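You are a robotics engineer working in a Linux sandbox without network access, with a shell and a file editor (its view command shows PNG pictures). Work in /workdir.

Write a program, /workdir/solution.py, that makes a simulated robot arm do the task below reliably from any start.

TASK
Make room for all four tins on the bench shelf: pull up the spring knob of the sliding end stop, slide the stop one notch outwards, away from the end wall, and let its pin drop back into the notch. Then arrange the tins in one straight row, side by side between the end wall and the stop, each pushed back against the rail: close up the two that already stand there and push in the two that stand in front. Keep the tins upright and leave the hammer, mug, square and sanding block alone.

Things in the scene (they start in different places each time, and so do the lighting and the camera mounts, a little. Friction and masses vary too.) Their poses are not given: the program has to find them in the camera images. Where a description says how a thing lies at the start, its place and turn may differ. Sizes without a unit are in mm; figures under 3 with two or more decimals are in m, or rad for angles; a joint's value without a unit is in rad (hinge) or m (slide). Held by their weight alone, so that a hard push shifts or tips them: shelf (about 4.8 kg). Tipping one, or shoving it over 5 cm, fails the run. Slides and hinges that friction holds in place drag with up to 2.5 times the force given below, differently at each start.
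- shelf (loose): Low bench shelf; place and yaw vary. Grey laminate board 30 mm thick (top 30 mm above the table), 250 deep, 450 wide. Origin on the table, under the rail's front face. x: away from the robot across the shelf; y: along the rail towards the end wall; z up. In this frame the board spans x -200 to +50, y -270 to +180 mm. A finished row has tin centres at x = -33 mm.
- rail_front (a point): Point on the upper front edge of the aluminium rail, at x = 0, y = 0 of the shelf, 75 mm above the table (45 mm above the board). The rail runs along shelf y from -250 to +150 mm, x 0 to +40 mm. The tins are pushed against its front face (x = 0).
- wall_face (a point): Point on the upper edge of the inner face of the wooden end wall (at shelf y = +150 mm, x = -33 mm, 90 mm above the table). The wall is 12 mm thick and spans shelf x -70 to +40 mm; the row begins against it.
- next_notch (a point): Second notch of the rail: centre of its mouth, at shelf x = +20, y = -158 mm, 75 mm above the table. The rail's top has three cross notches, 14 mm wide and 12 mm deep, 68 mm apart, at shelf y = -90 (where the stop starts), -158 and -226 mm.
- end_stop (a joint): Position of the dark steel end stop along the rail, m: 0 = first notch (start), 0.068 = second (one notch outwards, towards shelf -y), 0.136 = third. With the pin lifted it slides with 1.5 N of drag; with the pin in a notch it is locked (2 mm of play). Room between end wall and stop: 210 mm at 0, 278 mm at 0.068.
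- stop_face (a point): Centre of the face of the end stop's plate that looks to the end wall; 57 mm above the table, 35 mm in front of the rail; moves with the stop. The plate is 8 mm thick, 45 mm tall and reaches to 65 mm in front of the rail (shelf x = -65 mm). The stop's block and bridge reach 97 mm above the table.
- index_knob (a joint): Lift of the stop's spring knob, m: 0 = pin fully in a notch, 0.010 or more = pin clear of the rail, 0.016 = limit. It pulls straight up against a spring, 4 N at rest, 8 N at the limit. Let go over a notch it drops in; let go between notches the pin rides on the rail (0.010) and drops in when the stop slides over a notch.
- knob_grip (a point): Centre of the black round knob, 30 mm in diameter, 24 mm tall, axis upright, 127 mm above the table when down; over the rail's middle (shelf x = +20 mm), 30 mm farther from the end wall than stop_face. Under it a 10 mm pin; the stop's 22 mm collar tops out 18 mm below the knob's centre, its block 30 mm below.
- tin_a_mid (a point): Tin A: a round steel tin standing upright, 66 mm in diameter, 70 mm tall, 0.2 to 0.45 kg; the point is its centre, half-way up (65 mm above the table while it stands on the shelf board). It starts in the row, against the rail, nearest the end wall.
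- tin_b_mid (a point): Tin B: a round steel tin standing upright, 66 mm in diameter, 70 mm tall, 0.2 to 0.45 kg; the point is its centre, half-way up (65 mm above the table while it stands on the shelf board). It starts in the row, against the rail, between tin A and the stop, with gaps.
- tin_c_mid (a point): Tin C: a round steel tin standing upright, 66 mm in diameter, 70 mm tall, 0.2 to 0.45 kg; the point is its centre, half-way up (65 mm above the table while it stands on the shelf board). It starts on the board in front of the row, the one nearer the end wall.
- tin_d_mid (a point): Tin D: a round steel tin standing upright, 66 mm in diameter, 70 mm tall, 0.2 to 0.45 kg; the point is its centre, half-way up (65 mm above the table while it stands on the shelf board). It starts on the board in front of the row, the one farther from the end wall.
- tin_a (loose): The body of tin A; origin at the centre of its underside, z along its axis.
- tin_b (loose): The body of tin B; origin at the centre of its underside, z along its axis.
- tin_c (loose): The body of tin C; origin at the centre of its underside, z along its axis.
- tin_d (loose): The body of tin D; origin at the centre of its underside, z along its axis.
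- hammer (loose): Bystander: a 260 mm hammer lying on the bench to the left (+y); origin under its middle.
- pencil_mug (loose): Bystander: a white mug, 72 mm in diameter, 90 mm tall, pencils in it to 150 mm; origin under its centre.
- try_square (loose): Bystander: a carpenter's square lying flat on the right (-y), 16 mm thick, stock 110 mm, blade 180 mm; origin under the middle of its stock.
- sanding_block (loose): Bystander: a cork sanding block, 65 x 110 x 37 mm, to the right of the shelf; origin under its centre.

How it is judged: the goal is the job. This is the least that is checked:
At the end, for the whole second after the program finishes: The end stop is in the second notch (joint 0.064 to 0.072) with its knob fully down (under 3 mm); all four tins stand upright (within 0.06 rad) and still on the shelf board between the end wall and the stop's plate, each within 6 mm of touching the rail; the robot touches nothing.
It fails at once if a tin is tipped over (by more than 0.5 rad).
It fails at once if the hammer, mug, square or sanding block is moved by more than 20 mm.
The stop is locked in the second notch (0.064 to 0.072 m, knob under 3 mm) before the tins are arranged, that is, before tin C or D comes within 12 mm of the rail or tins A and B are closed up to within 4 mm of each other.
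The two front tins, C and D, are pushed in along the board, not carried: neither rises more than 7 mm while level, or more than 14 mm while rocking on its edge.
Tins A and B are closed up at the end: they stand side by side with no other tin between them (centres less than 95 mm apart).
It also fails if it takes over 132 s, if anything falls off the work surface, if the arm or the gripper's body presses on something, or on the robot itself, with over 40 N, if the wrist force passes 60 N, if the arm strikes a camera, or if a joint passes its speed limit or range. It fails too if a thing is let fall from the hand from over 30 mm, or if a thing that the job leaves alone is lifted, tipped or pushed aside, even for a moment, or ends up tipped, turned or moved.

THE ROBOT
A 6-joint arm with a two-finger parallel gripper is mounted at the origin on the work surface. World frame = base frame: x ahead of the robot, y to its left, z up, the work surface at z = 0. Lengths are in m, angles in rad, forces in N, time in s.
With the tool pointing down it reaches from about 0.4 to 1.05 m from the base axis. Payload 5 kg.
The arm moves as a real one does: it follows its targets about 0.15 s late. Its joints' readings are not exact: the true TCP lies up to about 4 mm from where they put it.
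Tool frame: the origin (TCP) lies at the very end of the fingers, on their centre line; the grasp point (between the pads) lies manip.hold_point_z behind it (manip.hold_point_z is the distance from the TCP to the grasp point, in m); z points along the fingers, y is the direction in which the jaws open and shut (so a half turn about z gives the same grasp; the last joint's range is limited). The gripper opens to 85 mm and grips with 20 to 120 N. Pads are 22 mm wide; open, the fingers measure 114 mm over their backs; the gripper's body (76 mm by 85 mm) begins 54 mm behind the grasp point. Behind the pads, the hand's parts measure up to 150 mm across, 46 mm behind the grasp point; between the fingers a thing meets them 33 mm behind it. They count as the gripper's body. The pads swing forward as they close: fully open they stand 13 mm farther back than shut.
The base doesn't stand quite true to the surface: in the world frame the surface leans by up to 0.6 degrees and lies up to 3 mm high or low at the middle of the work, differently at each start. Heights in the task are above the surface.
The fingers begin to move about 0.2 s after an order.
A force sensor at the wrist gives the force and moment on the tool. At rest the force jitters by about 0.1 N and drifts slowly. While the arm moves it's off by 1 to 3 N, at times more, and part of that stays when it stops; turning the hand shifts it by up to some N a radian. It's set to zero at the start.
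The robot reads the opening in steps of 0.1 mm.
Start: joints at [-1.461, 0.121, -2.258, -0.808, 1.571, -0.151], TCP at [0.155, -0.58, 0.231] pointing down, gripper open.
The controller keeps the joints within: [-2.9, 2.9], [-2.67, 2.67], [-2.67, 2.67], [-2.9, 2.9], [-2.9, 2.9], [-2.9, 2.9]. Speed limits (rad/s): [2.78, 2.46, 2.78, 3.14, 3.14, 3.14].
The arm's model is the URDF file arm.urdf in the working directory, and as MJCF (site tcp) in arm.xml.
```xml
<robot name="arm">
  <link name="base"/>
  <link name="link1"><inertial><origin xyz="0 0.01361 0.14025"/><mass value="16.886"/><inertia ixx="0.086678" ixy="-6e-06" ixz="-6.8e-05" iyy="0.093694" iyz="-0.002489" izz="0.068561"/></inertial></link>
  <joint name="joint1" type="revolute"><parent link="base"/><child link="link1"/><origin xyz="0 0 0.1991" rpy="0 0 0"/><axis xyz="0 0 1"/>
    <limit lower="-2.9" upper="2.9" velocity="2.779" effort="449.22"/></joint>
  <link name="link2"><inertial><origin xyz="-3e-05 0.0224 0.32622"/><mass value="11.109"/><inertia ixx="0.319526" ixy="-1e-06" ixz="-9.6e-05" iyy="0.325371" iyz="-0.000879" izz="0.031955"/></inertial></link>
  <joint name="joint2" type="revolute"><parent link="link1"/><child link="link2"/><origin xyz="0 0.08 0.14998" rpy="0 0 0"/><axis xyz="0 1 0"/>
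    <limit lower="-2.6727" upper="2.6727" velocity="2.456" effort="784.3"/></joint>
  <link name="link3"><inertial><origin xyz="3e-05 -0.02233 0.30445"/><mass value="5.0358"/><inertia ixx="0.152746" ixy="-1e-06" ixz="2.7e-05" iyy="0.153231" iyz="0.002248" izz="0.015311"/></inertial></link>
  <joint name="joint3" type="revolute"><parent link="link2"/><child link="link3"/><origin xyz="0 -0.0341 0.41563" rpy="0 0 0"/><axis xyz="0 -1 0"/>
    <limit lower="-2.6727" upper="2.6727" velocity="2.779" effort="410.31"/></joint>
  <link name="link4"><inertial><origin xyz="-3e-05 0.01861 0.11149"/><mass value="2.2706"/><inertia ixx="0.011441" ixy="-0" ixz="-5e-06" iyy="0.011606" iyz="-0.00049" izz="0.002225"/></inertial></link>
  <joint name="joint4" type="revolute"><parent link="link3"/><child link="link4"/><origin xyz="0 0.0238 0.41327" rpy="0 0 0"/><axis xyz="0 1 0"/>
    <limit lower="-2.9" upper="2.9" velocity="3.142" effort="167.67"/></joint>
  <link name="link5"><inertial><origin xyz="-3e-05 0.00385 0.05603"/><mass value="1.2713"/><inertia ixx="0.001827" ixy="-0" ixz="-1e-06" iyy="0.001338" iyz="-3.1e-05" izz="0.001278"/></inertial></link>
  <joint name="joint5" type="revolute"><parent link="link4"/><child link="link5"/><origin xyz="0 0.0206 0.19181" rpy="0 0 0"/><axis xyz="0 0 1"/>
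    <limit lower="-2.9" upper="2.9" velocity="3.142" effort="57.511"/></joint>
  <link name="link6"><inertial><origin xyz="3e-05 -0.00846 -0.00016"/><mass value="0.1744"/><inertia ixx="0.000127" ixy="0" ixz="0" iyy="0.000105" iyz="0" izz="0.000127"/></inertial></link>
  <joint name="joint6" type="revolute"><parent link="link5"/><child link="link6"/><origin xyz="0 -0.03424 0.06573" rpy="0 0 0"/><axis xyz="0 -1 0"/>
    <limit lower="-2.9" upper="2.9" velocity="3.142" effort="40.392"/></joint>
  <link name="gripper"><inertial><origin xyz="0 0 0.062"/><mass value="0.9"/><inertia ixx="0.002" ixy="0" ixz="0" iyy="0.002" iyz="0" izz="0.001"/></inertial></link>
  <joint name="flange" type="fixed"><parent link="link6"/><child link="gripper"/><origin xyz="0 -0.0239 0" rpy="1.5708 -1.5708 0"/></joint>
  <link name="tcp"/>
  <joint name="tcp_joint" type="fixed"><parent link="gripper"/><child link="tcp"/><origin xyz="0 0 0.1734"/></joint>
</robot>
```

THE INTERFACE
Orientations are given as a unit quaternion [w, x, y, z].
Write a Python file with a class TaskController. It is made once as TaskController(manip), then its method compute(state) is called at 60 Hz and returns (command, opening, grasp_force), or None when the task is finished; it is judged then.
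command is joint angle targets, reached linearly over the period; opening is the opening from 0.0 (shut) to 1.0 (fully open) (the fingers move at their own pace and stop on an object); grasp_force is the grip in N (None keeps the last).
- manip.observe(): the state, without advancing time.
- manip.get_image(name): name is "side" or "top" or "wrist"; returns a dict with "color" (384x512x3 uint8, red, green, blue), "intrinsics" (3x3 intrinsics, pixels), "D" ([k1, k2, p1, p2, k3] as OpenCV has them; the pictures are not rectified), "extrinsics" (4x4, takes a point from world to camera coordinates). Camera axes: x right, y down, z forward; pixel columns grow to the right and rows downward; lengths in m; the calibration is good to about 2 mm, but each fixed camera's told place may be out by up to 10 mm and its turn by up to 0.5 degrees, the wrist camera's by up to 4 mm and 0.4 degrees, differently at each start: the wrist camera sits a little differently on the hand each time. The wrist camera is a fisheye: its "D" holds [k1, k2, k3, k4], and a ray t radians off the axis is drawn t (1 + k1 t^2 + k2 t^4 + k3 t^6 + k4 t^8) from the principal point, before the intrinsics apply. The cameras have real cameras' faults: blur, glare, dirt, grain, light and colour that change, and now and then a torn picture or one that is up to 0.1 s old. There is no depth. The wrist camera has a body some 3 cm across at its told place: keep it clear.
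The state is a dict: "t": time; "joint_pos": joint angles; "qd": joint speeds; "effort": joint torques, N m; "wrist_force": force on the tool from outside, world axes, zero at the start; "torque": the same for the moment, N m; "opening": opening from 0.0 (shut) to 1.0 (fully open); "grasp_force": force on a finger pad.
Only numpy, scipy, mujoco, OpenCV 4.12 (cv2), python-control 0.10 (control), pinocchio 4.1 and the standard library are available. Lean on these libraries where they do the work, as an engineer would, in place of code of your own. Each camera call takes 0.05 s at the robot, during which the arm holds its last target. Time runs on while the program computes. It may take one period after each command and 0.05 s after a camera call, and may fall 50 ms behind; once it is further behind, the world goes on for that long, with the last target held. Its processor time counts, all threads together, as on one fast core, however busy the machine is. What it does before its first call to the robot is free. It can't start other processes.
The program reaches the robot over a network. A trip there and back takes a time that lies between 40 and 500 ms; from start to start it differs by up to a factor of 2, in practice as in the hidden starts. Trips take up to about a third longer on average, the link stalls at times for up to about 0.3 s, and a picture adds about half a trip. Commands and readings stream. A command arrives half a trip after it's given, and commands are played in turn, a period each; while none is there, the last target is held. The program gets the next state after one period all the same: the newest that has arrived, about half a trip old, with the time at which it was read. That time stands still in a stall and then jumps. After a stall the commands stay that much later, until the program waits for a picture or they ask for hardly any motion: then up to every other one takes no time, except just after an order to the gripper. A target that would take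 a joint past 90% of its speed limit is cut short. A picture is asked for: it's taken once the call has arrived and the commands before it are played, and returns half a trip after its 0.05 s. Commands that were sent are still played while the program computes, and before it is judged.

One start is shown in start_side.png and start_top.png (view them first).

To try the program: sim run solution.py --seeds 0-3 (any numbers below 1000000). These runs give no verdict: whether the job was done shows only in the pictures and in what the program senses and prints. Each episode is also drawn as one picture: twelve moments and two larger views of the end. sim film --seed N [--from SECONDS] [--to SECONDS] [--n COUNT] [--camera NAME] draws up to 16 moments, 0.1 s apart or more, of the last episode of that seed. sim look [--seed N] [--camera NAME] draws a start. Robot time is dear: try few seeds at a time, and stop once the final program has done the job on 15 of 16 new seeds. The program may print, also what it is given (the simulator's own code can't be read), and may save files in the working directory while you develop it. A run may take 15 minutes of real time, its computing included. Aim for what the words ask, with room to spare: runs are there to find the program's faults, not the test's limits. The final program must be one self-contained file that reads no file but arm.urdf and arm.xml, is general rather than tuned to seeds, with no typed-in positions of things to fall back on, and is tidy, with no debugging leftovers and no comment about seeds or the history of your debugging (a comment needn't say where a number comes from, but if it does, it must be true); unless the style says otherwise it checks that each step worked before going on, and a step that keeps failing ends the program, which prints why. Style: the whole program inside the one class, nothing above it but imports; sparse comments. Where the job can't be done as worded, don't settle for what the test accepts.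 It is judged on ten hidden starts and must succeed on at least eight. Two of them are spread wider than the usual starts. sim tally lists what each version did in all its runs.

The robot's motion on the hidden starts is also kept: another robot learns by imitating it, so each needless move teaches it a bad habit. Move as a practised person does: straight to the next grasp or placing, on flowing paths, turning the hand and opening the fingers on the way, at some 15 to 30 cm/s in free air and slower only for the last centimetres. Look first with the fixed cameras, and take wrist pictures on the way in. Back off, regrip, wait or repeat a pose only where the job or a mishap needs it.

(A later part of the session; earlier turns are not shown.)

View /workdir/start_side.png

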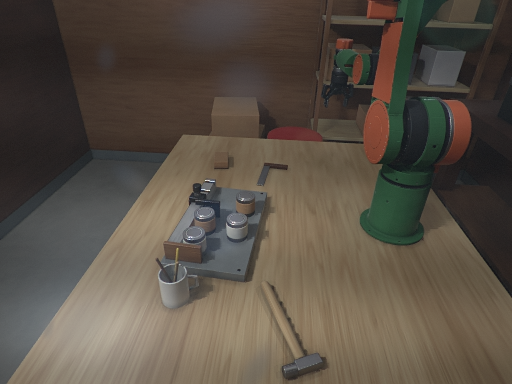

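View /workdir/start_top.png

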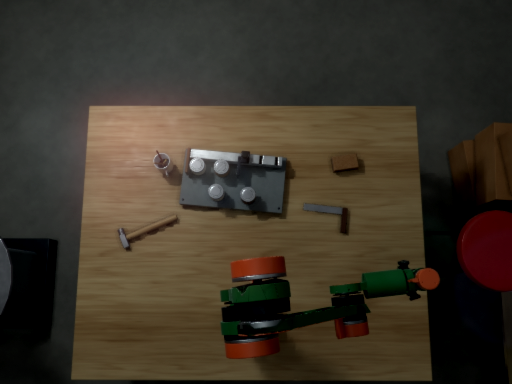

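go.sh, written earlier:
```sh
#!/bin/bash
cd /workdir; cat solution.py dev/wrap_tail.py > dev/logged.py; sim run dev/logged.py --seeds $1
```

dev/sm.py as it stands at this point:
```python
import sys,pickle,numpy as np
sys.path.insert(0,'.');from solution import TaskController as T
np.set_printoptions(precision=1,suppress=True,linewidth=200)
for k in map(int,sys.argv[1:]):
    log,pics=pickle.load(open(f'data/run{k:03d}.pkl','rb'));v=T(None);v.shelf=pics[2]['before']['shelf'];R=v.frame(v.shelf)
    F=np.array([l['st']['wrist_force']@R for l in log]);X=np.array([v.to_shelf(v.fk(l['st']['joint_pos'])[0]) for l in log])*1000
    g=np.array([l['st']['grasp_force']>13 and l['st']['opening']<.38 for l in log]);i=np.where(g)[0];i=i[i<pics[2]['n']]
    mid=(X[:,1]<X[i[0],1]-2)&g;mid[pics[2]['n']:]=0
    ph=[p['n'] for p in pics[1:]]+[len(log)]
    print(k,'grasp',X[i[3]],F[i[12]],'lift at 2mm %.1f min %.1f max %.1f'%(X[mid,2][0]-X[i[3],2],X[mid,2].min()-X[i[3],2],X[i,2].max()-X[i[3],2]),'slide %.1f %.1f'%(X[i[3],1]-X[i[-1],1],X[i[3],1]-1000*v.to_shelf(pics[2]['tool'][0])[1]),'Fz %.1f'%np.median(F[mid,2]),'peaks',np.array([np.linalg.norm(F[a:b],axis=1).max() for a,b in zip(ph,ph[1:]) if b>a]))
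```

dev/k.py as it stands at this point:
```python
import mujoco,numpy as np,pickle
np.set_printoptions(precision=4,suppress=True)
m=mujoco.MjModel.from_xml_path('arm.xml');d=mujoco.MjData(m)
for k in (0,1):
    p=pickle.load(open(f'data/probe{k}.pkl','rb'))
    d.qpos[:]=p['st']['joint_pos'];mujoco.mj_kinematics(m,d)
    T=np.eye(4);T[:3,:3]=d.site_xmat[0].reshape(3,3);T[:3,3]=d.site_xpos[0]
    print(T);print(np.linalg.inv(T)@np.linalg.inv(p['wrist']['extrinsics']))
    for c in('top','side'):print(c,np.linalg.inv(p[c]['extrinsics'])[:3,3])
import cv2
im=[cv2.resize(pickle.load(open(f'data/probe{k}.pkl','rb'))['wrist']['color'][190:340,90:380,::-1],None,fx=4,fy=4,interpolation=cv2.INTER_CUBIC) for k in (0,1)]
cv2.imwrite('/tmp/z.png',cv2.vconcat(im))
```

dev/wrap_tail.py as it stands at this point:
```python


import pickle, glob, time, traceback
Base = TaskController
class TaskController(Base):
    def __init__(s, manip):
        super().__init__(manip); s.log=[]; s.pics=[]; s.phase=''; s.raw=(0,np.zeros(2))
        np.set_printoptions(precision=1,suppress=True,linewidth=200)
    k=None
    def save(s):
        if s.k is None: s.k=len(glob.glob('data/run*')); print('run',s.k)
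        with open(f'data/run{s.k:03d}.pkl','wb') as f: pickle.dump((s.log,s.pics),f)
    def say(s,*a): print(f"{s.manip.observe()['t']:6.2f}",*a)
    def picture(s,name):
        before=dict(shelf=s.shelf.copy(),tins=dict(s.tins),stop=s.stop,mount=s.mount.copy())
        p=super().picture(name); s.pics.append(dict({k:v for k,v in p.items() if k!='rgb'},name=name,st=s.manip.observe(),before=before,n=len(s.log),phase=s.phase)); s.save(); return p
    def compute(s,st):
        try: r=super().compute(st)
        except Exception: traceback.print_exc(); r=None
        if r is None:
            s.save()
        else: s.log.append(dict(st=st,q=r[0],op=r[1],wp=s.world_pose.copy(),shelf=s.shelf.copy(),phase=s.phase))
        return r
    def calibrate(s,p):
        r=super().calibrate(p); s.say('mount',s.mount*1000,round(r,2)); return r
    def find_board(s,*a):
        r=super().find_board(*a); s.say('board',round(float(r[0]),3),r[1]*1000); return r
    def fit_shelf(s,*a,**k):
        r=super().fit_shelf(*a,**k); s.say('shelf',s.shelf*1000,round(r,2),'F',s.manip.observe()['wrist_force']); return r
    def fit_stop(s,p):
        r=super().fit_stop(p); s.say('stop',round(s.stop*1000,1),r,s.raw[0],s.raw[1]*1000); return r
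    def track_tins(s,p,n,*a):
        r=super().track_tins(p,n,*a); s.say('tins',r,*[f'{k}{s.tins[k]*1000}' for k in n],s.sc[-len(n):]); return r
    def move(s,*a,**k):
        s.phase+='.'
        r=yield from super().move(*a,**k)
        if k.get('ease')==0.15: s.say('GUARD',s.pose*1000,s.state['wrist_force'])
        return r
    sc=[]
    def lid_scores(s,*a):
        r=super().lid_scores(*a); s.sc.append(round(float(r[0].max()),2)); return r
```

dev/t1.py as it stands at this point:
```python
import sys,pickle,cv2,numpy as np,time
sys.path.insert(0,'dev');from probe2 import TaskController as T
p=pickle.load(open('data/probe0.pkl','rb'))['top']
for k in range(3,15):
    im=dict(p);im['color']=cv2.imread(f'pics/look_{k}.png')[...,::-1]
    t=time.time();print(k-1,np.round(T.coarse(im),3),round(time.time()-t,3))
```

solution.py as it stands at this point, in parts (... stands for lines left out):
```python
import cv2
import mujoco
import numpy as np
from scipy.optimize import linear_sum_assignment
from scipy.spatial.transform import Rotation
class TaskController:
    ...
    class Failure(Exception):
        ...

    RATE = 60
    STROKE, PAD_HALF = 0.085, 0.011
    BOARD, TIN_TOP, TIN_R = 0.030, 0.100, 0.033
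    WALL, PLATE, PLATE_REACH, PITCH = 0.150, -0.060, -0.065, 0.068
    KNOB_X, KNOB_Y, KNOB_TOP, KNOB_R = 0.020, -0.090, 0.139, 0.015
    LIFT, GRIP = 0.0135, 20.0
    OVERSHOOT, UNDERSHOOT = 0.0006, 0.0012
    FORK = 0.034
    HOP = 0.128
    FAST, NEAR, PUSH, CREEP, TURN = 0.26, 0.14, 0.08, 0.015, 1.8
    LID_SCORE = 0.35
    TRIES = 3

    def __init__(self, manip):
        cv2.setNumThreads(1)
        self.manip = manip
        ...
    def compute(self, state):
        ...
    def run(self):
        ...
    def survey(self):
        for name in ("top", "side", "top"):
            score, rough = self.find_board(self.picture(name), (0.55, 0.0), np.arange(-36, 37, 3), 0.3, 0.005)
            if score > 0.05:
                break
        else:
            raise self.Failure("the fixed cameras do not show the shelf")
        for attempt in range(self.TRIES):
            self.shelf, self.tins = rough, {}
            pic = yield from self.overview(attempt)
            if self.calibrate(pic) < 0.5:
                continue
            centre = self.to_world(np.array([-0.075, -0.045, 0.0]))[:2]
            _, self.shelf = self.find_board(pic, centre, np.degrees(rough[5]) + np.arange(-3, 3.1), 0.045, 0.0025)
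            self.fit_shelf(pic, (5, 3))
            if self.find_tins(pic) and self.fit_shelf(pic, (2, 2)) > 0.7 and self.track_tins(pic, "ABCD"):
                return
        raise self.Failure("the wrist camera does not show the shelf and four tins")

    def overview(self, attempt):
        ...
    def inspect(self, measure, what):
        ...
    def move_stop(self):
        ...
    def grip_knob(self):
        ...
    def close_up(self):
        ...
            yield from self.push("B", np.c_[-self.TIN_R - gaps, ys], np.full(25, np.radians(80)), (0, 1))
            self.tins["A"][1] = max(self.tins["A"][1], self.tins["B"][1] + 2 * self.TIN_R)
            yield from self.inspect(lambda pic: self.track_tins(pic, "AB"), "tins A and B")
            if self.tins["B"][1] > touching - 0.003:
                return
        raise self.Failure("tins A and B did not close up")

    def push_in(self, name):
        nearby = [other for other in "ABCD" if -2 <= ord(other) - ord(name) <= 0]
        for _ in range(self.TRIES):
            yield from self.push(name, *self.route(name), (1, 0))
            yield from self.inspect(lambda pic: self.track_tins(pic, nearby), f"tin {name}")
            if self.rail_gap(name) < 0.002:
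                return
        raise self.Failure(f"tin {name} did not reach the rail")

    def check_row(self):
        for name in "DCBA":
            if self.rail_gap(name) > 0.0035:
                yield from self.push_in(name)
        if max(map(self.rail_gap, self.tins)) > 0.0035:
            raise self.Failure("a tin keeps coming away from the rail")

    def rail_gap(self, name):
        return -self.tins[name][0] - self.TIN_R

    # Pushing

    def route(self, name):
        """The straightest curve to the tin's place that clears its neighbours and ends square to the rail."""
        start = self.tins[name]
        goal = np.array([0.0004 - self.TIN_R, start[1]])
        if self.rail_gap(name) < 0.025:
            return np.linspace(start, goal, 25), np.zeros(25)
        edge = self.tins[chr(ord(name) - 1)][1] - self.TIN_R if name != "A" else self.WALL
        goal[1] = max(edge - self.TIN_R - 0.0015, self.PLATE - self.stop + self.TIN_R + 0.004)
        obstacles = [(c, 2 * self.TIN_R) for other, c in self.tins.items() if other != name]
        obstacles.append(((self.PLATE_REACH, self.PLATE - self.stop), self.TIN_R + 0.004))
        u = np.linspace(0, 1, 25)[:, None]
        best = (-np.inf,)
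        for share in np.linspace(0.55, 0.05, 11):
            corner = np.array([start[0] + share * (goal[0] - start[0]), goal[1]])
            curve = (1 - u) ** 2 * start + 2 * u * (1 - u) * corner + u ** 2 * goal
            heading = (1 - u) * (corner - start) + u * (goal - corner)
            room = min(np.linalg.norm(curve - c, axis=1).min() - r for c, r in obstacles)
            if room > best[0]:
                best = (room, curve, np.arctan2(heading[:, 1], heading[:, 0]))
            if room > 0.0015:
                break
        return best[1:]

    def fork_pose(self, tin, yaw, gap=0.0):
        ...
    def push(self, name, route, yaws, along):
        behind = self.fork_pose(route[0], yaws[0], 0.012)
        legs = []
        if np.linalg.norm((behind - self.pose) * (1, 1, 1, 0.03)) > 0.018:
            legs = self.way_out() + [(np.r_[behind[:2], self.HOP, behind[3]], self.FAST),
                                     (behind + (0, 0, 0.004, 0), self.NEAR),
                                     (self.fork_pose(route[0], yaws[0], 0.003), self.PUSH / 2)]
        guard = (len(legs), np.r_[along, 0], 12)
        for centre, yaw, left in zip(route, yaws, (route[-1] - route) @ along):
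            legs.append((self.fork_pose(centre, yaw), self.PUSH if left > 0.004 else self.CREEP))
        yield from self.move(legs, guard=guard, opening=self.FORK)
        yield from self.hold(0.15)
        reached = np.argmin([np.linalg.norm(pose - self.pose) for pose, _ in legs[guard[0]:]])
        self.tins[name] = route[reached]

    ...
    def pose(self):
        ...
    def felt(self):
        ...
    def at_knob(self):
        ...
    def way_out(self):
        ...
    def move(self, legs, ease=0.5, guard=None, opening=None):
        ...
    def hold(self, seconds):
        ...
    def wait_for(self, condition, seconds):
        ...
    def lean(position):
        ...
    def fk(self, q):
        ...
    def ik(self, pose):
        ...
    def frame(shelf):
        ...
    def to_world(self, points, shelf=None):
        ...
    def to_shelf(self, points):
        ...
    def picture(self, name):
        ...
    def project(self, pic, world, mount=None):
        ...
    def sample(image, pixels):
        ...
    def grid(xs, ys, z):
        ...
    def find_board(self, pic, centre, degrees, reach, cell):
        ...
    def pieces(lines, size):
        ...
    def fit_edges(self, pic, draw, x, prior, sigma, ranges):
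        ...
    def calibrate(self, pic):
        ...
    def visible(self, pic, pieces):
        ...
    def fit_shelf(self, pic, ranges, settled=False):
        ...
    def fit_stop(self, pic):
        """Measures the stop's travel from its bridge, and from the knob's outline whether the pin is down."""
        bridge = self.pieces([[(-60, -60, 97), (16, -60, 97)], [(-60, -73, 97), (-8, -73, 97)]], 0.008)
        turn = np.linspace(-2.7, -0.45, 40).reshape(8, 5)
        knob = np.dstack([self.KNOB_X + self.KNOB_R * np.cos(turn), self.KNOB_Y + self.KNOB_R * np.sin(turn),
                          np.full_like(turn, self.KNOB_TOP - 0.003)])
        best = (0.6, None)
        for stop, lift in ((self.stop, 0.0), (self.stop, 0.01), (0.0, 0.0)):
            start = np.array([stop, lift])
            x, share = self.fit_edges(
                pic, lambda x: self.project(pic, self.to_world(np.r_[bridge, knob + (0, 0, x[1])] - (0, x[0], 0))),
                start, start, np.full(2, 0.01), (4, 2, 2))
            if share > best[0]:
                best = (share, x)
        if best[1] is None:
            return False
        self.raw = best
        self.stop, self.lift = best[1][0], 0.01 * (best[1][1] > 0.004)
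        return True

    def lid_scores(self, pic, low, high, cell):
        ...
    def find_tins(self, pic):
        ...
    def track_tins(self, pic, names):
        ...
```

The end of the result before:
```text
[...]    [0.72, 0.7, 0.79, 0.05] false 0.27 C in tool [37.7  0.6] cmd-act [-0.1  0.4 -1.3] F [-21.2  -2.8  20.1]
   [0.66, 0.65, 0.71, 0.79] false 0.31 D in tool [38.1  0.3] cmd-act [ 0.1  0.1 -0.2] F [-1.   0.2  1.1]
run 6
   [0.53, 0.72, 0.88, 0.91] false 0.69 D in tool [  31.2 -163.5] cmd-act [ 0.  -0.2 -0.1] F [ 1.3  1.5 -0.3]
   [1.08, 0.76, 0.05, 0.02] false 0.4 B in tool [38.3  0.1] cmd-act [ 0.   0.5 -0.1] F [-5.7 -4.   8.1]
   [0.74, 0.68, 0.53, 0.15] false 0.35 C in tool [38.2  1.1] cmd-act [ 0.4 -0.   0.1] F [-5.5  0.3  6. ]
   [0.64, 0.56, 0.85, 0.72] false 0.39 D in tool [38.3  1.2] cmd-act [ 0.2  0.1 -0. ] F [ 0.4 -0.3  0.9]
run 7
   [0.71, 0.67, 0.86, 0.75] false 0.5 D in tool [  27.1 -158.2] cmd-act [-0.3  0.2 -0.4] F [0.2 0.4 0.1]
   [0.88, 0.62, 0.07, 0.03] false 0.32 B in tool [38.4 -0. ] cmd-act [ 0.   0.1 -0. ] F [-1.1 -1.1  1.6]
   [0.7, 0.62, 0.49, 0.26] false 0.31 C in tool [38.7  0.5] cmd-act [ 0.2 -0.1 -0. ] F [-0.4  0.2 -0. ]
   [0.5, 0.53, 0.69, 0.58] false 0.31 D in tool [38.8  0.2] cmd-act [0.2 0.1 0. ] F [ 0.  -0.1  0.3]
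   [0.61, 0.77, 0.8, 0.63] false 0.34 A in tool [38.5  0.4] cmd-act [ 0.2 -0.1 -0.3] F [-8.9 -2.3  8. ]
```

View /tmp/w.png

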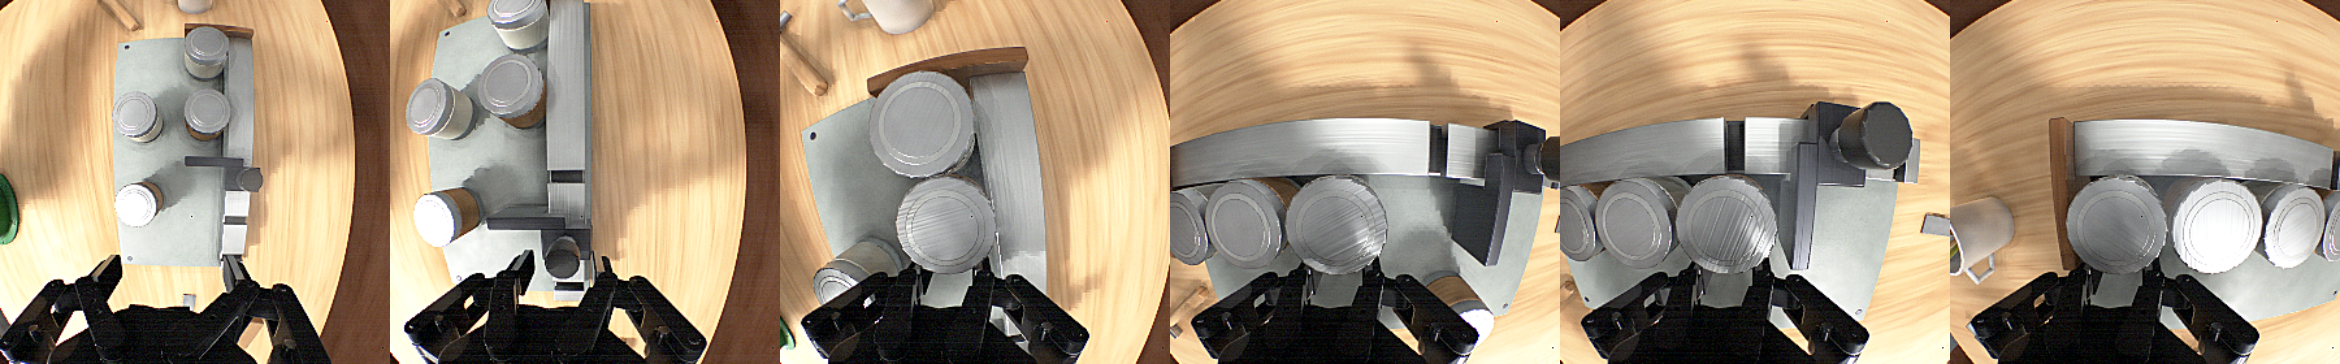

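```bash
cd /workdir; python - <<'E'
s=open('solution.py').read()
s=s.replace('''            legs.append((self.fork_pose(centre, yaw), self.PUSH if left > 0.004 else self.CREEP))
''','''            # Ending on a slight rise keeps the settling arm from wedging the tin down against the rail.
            rise = np.interp(left, (0, 0.012), (0.002, 0))
            legs.append((self.fork_pose(centre, yaw) + (0, 0, rise, 0), self.PUSH if left > 0.004 else self.CREEP))
''').replace("UNDERSHOOT = 0.0006, 0.0012","UNDERSHOOT = 0.0012, 0.001")
open('solution.py','w').write(s)
E
cat > dev/t5.py <<'E'
import sys,pickle,cv2,numpy as np
sys.path.insert(0,'.');from solution import TaskController as T
class M:
    def get_image(s,n):return s.l
    def observe(s):return s.l['st']
o=[]
for a in sys.argv[1:]:
    k,i=map(int,a.split(':'));log,pics=pickle.load(open(f'data/run{k:03d}.pkl','rb'));m=M();v=T(m);l=pics[i]
    m.l=l;p=v.picture('wrist');b=l['before'];v.shelf,v.tins,v.stop,v.mount=b['shelf'],dict(b['tins']),b['stop'],b['mount']
    v.fit_shelf(p,(5,3,2),True);fe=v.fit_edges;res=[]
    def f(pic,draw,*a):
        x,sh=fe(pic,draw,*a);res.append((sh,x,draw(x)));return x,sh
    v.fit_edges=f;ok=v.fit_stop(p);print(a,ok,round(v.stop,4),v.lift,[(round(float(r[0]),2),(r[1]*1000).round(1)) for r in res])
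    im=cv2.resize(l['color'][160:260,160:290,::-1],None,fx=5,fy=5,interpolation=cv2.INTER_CUBIC)
    for u in max(res,key=lambda r:r[0])[2][:,2]:cv2.circle(im,tuple(((u-(160,160)+.5)*5).astype(int)),1,(0,255,0),-1)
    o.append(im)
while len(o)%3:o.append(o[0]*0)
cv2.imwrite('/tmp/z.png',cv2.vconcat([cv2.hconcat(o[i:i+3]) for i in range(0,len(o),3)]))
E
cat > dev/fault.py <<'E'

Logged = TaskController
class TaskController(Logged):
    n=0; m=0
    def grip_knob(s):
        s.n+=1; s.UNDERSHOOT = -0.005 if s.n==1 else Base.UNDERSHOOT
        return (yield from super().grip_knob())
    def track_tins(s,p,n):
        if list(n)==list('ABC'):
            s.m+=1
            if s.m<=2: return False
        return super().track_tins(p,n)
E
cat solution.py dev/wrap_tail.py dev/fault.py > dev/faulty.py; sim run dev/faulty.py --seeds 2 | grep -v board; python dev/t5.py 1:2 5:2 6:2 7:2 8:2 8:3
```

View /tmp/z.png

```text
seed 2: ran (30.29 s, 0.28 s of it while the program computed)
  peaks (forces smoothed over 0.04 s; joint_speed as a share of its limit): {'wrist_N': 31.92, 'joint_speed': 0.65}
  printed:
    run 8
      4.31 mount [-0.4  1.6  0.7] 1.0
      4.31 shelf [ 683.4  -27.5   -3.2    3.7    1.9 -109.5] 0.94 F [-0.4  0.2  0.1]
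      4.37 shelf [ 683.4  -27.4   -3.2    3.5    0.8 -109.2] 0.97 F [-0.6  0.3  0. ]
      4.37 tins True A[-34.6 111.3] B[-35.1   5.9] C[-142.9   33.9] D[-133.9 -122.8] [0.71, 0.84, 0.87, 0.73]
      8.97 shelf [ 683.6  -27.1   -3.     5.1   -0.8 -107.5] 0.93 F [-0.3  0.2  0. ]
      8.97 stop 63.3 True 0.7083333333333334 [63.3  9.6]
     11.72 shelf [ 684.   -27.1   -2.6    5.8   -2.  -107.9] 0.85 F [-0.5  0.3  0.1]
     11.72 stop 69.2 True 0.7083333333333334 [69.2 -0.8]
     15.12 shelf [ 682.5  -28.3   -2.6    6.3   -1.6 -108.5] 1.0 F [-4.  -1.7 -1.4]
     15.12 tins True A[-35.8 117.4] B[-32.8  51.5] [0.76, 0.74]
     20.35 shelf [ 681.   -28.1   -2.9    5.3   -1.4 -104.2] 0.84 F [-21.5  -0.3  18.6]
     20.78 shelf [ 681.3  -28.1   -3.     5.2   -1.4 -104.3] 0.84 F [-21.5  -0.3  18.6]
     23.24 shelf [ 684.4  -27.6   -2.7    6.4   -1.  -106. ] 0.97 F [-0.5  0.2  0. ]
     23.38 tins True A[-35.1 118.2] B[-32.6  51.5] C[-32.6 -17.8] [0.61, 0.66, 0.87]
     27.54 shelf [ 683.   -28.    -2.9    5.4   -0.9 -103.6] 0.85 F [-20.4   4.7  19.8]
     27.62 tins True B[-32.   51.5] C[-32.8 -17.2] D[-32.6 -84.5] [0.68, 0.72, 0.73]
    Done: the stop is in the second notch and the four tins stand in a row.
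seed 2 drawn, picture: /workdir/pics/film_14_2.png
1 run
1:2 True 0.0692 0.0 [(0.92, array([69.2, -0.5])), (0.75, array([69.2,  5.6])), (0.38, array([-0.1, -1.5]))]
5:2 True 0.0687 0.0 [(0.62, array([68.7,  0.3])), (0.5, array([69.9,  4.1])), (0.12, array([ 1.2, -0.3]))]
6:2 True 0.0696 0.0 [(0.96, array([69.6, -1. ])), (0.79, array([69.7,  6.8])), (0.29, array([-2. , -5.2]))]
7:2 True 0.069 0.0 [(1.0, array([69. ,  1.5])), (0.83, array([69. ,  6.7])), (0.38, array([ 3.5, -6.1]))]
8:2 True 0.0632 0.01 [(0.71, array([63.2,  9.7])), (0.71, array([63.2,  9.6])), (0.25, array([0.9, 7.2]))]
8:3 True 0.0692 0.0 [(0.71, array([69.2, -0.8])), (0.5, array([69.2,  4.5])), (0.12, array([ 2. , -1.7]))]
```

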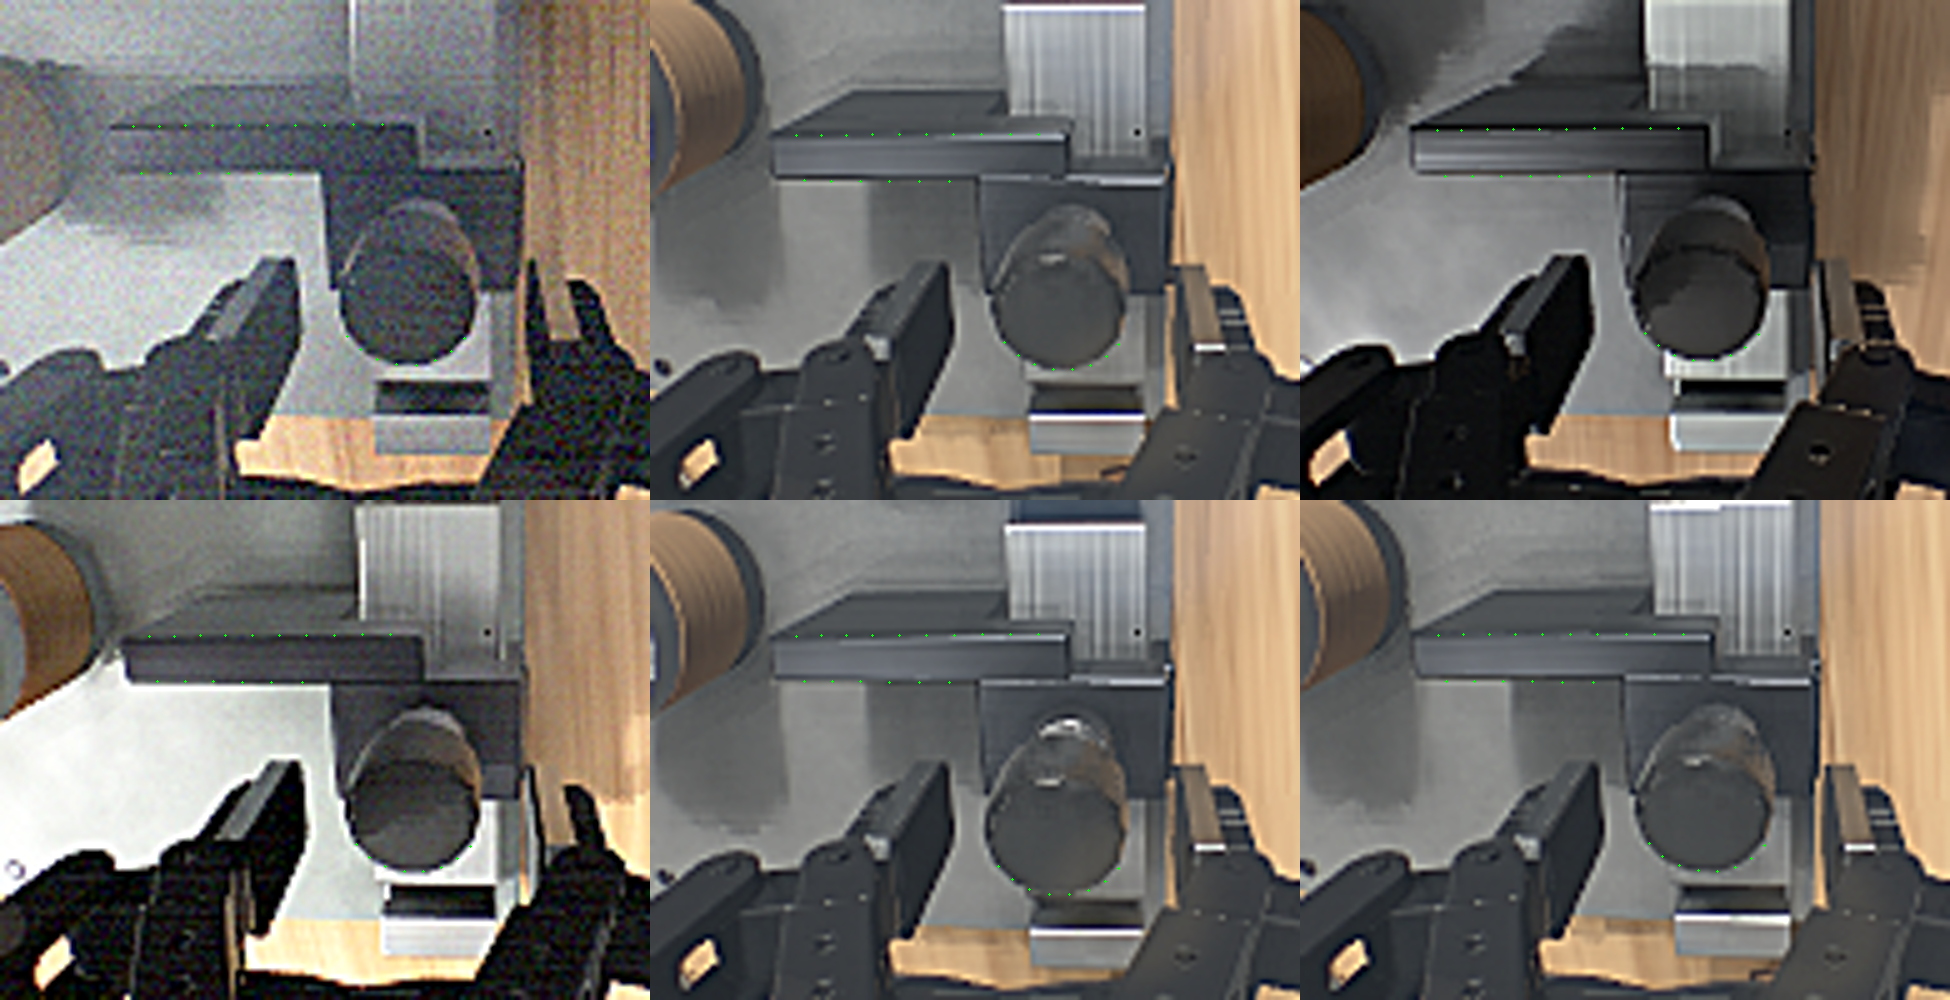

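```bash
cd /workdir; python - <<'E'
s=open('solution.py').read()
a=s.index("    def push_in");b=s.index("    def check_row")
s=s[:a]+'''    def push_in(self, name):
        nearby = "ABCD"[:"ABCD".index(name) + 1][-3:]
        for _ in range(self.TRIES):
            # The hand's own error turns with it, so after a turn it looks just short of the rail, then finishes.
            turned = abs(self.pose[3]) > 0.3
            yield from self.push(name, *self.route(name, 0.0025 if turned else -self.PRESS), (1, 0))
            yield from self.inspect(lambda pic: self.track_tins(pic, nearby), f"tin {name}")
            if self.rail_gap(name) < (0.0005 if turned else 0.002):
                return
            if turned and self.rail_gap(name) < 0.006 and name != "D":
                yield from self.push(name, *self.route(name, -self.PRESS), (1, 0))
                return
        raise self.Failure(f"tin {name} did not reach the rail")

'''+s[b:]
s=s.replace("def route(self, name):","def route(self, name, gap):").replace("goal = np.array([0.0004 - self.TIN_R, start[1]])","goal = np.array([-self.TIN_R - gap, start[1]])")
s=s.replace("    FORK = 0.034\n","    FORK, PRESS = 0.034, 0.0008\n").replace("0.015, 1.8","0.015, 2.0")
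s=s.replace("        self.raw = best\n","").replace("best = (0.6, None)","best = (0.45, None)")
s=s.replace('''            _, self.shelf = self.find_board(pic, centre, np.degrees(rough[5]) + np.arange(-3, 3.1), 0.045, 0.0025)
''','''            degrees = np.degrees(rough[5]) + np.arange(-3 - 3 * attempt, 3.1 + 3 * attempt)
            _, self.shelf = self.find_board(pic, centre, degrees, 0.045 * (1 + attempt), 0.0025)
''').replace("if self.calibrate(pic) < 0.5:","if self.calibrate(pic) < 0.5 or np.linalg.norm(self.mount) > 0.008:")
s=s.replace('''        yield from self.move(legs, guard=guard, opening=self.FORK)
''','''        yield from self.move(legs, ease=0.5 if guard[0] else 0.2, guard=guard, opening=self.FORK)
''')
open('solution.py','w').write(s)
w=open('dev/wrap_tail.py').read()
w=w.replace("r=super().fit_stop(p); s.say('stop',round(s.stop*1000,1),r,s.raw[0],s.raw[1]*1000)","s.fe=[]; r=super().fit_stop(p); b=max(s.fe,key=lambda e:e[1]); s.say('stop',r,b[0]*1000,round(b[1],2))")
w+='''    fe=[]
    def fit_edges(s,*a):
        r=super().fit_edges(*a); s.fe.append(r); return r
'''
open('dev/wrap_tail.py','w').write(w)
E
mkdir -p data/looks; for s in $(seq 20 67); do p=$(sim look --seed $s --camera top | sed 's/picture: //'); mv $p data/looks/$s.png; done
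cat > dev/t6.py <<'E'
import sys,pickle,cv2,numpy as np
sys.path.insert(0,'.');from solution import TaskController as T
p=pickle.load(open('data/probe0.pkl','rb'))
class M:
    def get_image(s,n):return s.l
    def observe(s):return p['st']
m=M();v=T(m);o=[]
for k in range(20,68):
    m.l=dict(p['top'],color=cv2.imread(f'data/looks/{k}.png')[...,::-1].copy());pic=v.picture('top')
    sc,v.shelf=v.find_board(pic,(.55,0),np.arange(-36,37,3),.3,.005)
    im=m.l['color'][...,::-1].copy()
    for u in v.project(pic,v.to_world(np.array([(x,y,.03) for x in(-.2,.05) for y in (-.27,.18)]))):cv2.circle(im,tuple(u.round().astype(int)),2,(0,255,0),-1)
    im=im[110:300,140:360].copy();cv2.putText(im,f'{k} {sc:.2f} x{v.shelf[0]:.2f} y{v.shelf[1]:.2f}',(2,14),0,.45,(255,255,0));o.append(im)
cv2.imwrite('/tmp/z.png',cv2.vconcat([cv2.hconcat(o[i:i+8]) for i in range(0,48,8)]))
E
python dev/t6.py
```

View /tmp/z.png

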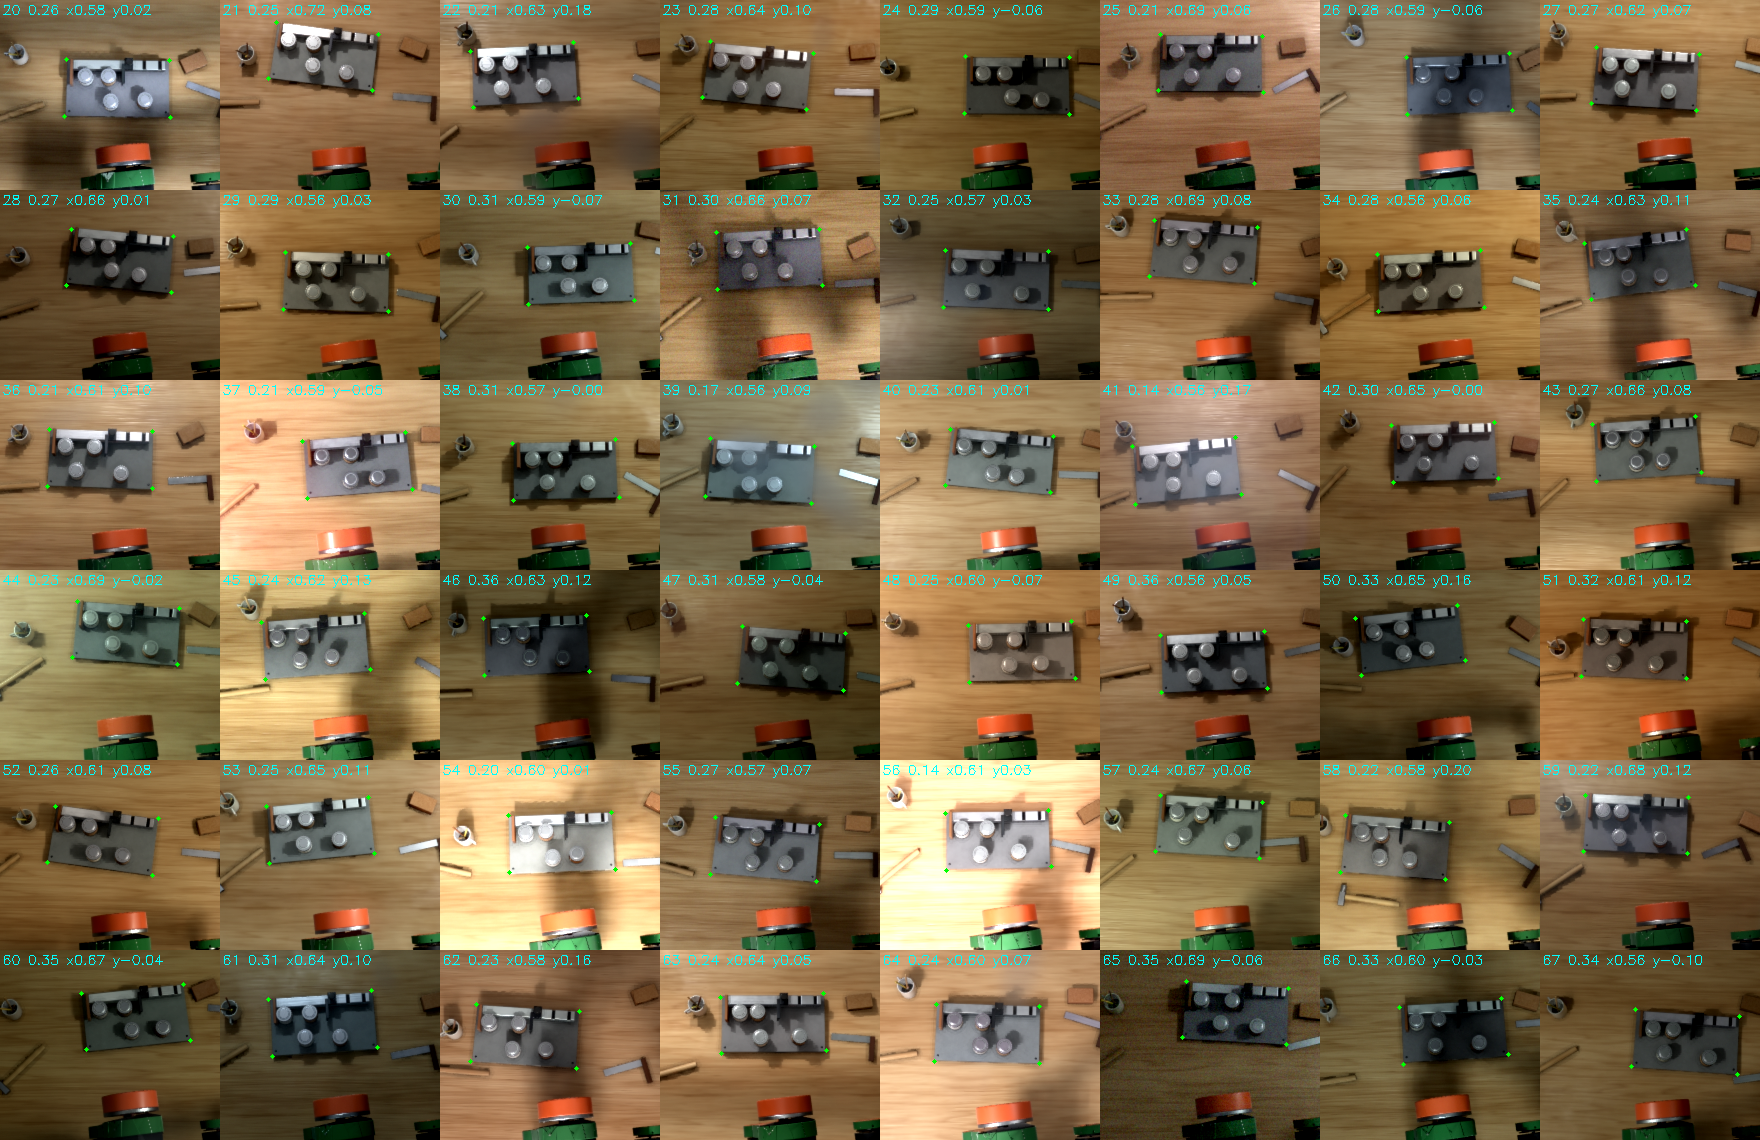

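```bash
cd /workdir; dev/go.sh 49,64,41,37,34 | grep -v -e board -e drawn; python dev/sm.py 9 10 11 12 13
```

```text
seed 49: ran (26.41 s, 0.28 s of it while the program computed)
  peaks (forces smoothed over 0.04 s; joint_speed as a share of its limit): {'wrist_N': 22.83, 'joint_speed': 0.7}
  printed:
    run 12
      4.30 mount [ 0.5 -2.4 -1.4] 1.0
      4.30 shelf [569.   53.6  -1.    2.7   3.2  18.8] 0.88 F [ 0.4 -0.1  0.2]
      4.37 shelf [569.   53.6  -1.    3.6   2.1  19.8] 0.95 F [0.2 0.3 0.1]
      4.38 tins True A[-34.9  95.1] B[-34.6 -19.2] C[-143.4   38.1] D[-148.4 -152.7] [0.72, 0.83, 0.82, 0.85]
      8.98 shelf [568.5  53.6  -0.5   4.6   2.7  21.7] 0.96 F [ 0.5  0.4 -0.1]
      8.98 stop True [67.8  0.2] 0.96
     12.61 shelf [567.   52.8  -0.4   5.4   3.3  16.8] 0.9 F [ 0.3 -1.1 -1.4]
     12.61 tins True A[-34.2 116.5] B[-31.8  50.5] [0.88, 0.83]
     17.71 shelf [567.3  53.6  -1.5   7.    3.3  18.6] 0.83 F [ 0.  -0.1  0.4]
     17.77 tins True A[-35.5 118.8] B[-33.9  51.3] C[-36.3 -17.8] [0.88, 0.8, 1.1]
     23.75 shelf [567.7  53.5  -1.8   6.7   3.5  19.1] 0.84 F [-1.1 -0.7  1.5]
     23.77 tins True B[-34.2  52.5] C[-34.  -16.7] D[-33.5 -85.6] [0.61, 0.88, 1.04]
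    Done: the stop is in the second notch and the four tins stand in a row.
seed 64: ran (25.21 s, 0.23 s of it while the program computed)
  peaks (forces smoothed over 0.04 s; joint_speed as a share of its limit): {'wrist_N': 14.35, 'joint_speed': 0.63}
  printed:
    run 10
      4.12 mount [-2.3 -2.   1.4] 0.95
      4.12 shelf [606.3  51.6  -5.5  -1.2   4.5 -49.7] 0.93 F [ 0.2 -0.1 -0.2]
      4.20 shelf [606.3  51.6  -5.3  -1.2   2.8 -49.9] 1.0 F [ 0.3 -0.3 -0.1]
      4.20 tins True A[-33.6  97. ] B[-34.7 -22.3] C[-137.4  -14.9] D[-140.5 -116.4] [0.71, 0.83, 0.66, 0.79]
      8.83 shelf [605.4  52.7  -5.4  -1.3   3.8 -51.3] 0.97 F [ 0.2 -0.2 -0.2]
      8.83 stop True [69.3  0.3] 0.88
     12.60 shelf [604.2  51.6  -5.3  -0.6   4.6 -55.9] 0.94 F [ 0.1 -1.3 -0.8]
     12.60 tins True A[-32.2 116.3] B[-33.2  51.1] [0.68, 0.66]
     17.23 shelf [604.4  52.8  -6.3   1.2   4.6 -52.4] 0.92 F [-0.6 -0.3 -0.8]
     17.28 tins True A[-33.4 118. ] B[-33.9  50.9] C[-37.  -17.4] [0.81, 0.69, 0.64]
     22.38 shelf [604.5  53.3  -5.7   0.8   4.6 -52.7] 1.0 F [-0.9 -0.3  0.6]
     22.48 tins True B[-34.   49.9] C[-33.  -17.4] D[-33.6 -86. ] [0.58, 0.68, 0.65]
    Done: the stop is in the second notch and the four tins stand in a row.
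seed 41: ran (25.66 s, 0.28 s of it while the program computed)
  peaks (forces smoothed over 0.04 s; joint_speed as a share of its limit): {'wrist_N': 21.0, 'joint_speed': 0.69}
  printed:
    run 11
      4.48 mount [-0.9 -1.8 -3. ] 1.0
      4.48 shelf [573.4 150.1  -1.7  -5.9  -1.9  69.9] 0.9 F [ 0.2 -0.2  0.1]
      4.59 shelf [573.3 150.1  -1.7  -4.5  -2.5  71.3] 0.98 F [ 0.3 -0.2  0.1]
      4.64 tins True A[-33.7 102.9] B[-34.7   6. ] C[-143.4   15.3] D[-135.6 -155.6] [0.93, 0.88, 0.69, 0.68]
      9.13 shelf [573.3 151.6  -2.2  -6.8  -2.6  72.7] 0.97 F [ 0.3 -0.1  0.1]
      9.13 stop True [69.4  1.4] 1.0
     12.52 shelf [572.6 151.3  -1.8  -7.1  -1.9  73.6] 0.94 F [-0.4 -1.5 -1.3]
     12.52 tins True A[-33.2 117. ] B[-33.3  50.4] [0.89, 0.73]
     17.23 shelf [572.2 150.2  -1.2  -9.4  -1.5  71.3] 0.95 F [-0.9 -0.2  0.8]
     17.33 tins True A[-34.2 118.2] B[-32.4  51.7] C[-34.9 -16.7] [0.87, 0.74, 0.87]
     22.94 shelf [572.4 150.2  -1.   -9.8  -1.3  69.8] 0.95 F [-5.5 -1.2  4.3]
     23.07 tins True B[-33.4  51.3] C[-32.4 -16.5] D[-32.3 -85. ] [0.78, 0.76, 0.82]
    Done: the stop is in the second notch and the four tins stand in a row.
seed 37: ran (24.08 s, 0.28 s of it while the program computed)
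  peaks (forces smoothed over 0.04 s; joint_speed as a share of its limit): {'wrist_N': 24.44, 'joint_speed': 0.59}
  printed:
    run 9
      3.75 mount [-1.7 -0.7  1.5] 1.0
      3.75 shelf [587.5 -63.6  -2.   -0.6  -1.2  39.1] 0.72 F [ 1.3 -0.5 -0.1]
      3.83 shelf [587.5 -64.2  -3.   -2.    0.2  40.1] 0.83 F [ 1.3 -0.7 -0. ]
      3.88 tins True A[-36.3 107. ] B[-34.5 -17.2] C[-146.6   -8. ] D[-145.5 -118.7] [0.58, 0.6, 0.67, 0.64]
      8.22 shelf [587.  -62.   -3.1  -2.2  -1.1  39.5] 0.92 F [ 1.1 -0.3 -0.1]
      8.22 stop True [68.9  0. ] 0.88
     11.72 shelf [585.3 -63.8  -4.1  -2.9  -1.9  37.1] 0.91 F [ 0.6 -1.9  0.8]
     11.72 tins True A[-34.9 116.8] B[-32.8  51.5] [0.77, 0.8]
     16.24 shelf [585.1 -64.1  -4.3  -5.1  -1.5  41.5] 0.88 F [-0.8 -0.8  1.5]
     16.29 tins True A[-34.8 119.7] B[-33.3  53.2] C[-37.5 -15.6] [0.36, 0.55, 0.69]
     21.48 shelf [585.2 -63.1  -3.3  -7.8  -1.   40.4] 0.9 F [-0.4 -0.9  0.8]
     21.55 tins True B[-32.7  51.1] C[-32.8 -15.9] D[-33.7 -84.5] [0.5, 0.59, 0.64]
    Done: the stop is in the second notch and the four tins stand in a row.
seed 34: ran (25.16 s, 0.23 s of it while the program computed)
  peaks (forces smoothed over 0.04 s; joint_speed as a share of its limit): {'wrist_N': 20.97, 'joint_speed': 0.7}
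  printed:
    run 13
      4.11 mount [-2.3  1.5 -0.7] 1.0
      4.11 shelf [587.1  82.4  -3.9   2.2   1.8  27.5] 0.93 F [ 0.3  0.1 -0. ]
      4.18 shelf [586.9  82.6  -3.8   1.7  -0.2  29.2] 0.99 F [0.1 0.  0.1]
      4.30 tins True A[-33.9 110.7] B[-34.1  20.7] C[-136.4   -7. ] D[-134.4 -154.4] [0.74, 0.81, 0.73, 0.94]
      8.78 shelf [586.6  83.2  -4.7   2.3  -0.2  28.8] 0.87 F [ 0.2  0.3 -0.1]
      8.78 stop True [69.6  0.8] 0.96
     11.97 shelf [585.2  83.   -5.5   1.8  -0.7  29.8] 0.84 F [-0.2 -0.9 -1.1]
     11.97 tins True A[-34.6 116. ] B[-32.5  49.2] [0.88, 0.77]
     16.72 shelf [585.1  82.4  -5.2   0.9  -0.5  27.1] 0.81 F [-0.4 -0.  -0.5]
     16.75 tins True A[-35.4 117.5] B[-33.6  51.2] C[-36.  -18.3] [0.87, 0.72, 0.8]
     22.52 shelf [585.4  82.7  -5.2  -0.   -0.4  27.8] 0.77 F [-0.6 -0.3  0.5]
     22.58 tins True B[-33.1  50.5] C[-33.8 -18.5] D[-33.2 -86.6] [0.67, 0.73, 0.8]
    Done: the stop is in the second notch and the four tins stand in a row.
5 run
9 grasp [ 19.4 -90.4 113.7] [-13.8   1.4  19.1] lift at 2mm 12.7 min 12.7 max 13.9 slide 63.7 68.7 Fz -7.6 peaks [25.3  9.9  4.2  4.1  2.3]
10 grasp [ 20.3 -90.4 114.5] [10.2  0.3  4.6] lift at 2mm 12.4 min 12.4 max 13.3 slide 60.2 69.5 Fz -8.2 peaks [16.   9.4  3.1  3.4  2.1]
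11 grasp [ 19.8 -90.2 113.7] [-8.4 -0.5  9.6] lift at 2mm 13.1 min 13.1 max 13.8 slide 66.0 68.9 Fz -7.9 peaks [26.2  8.3  4.   6.8  7.7]
12 grasp [ 19.6 -90.2 113.7] [-10.5   1.   20. ] lift at 2mm 12.7 min 12.7 max 13.6 slide 62.8 68.8 Fz -7.6 peaks [22.7 12.2  3.1  6.3  4.9]
13 grasp [ 19.7 -90.2 114. ] [-12.7  -0.1  16.3] lift at 2mm 13.1 min 12.8 max 13.4 slide 65.9 69.7 Fz -7.5 peaks [23.2  9.9  2.7  6.7  2. ]
```

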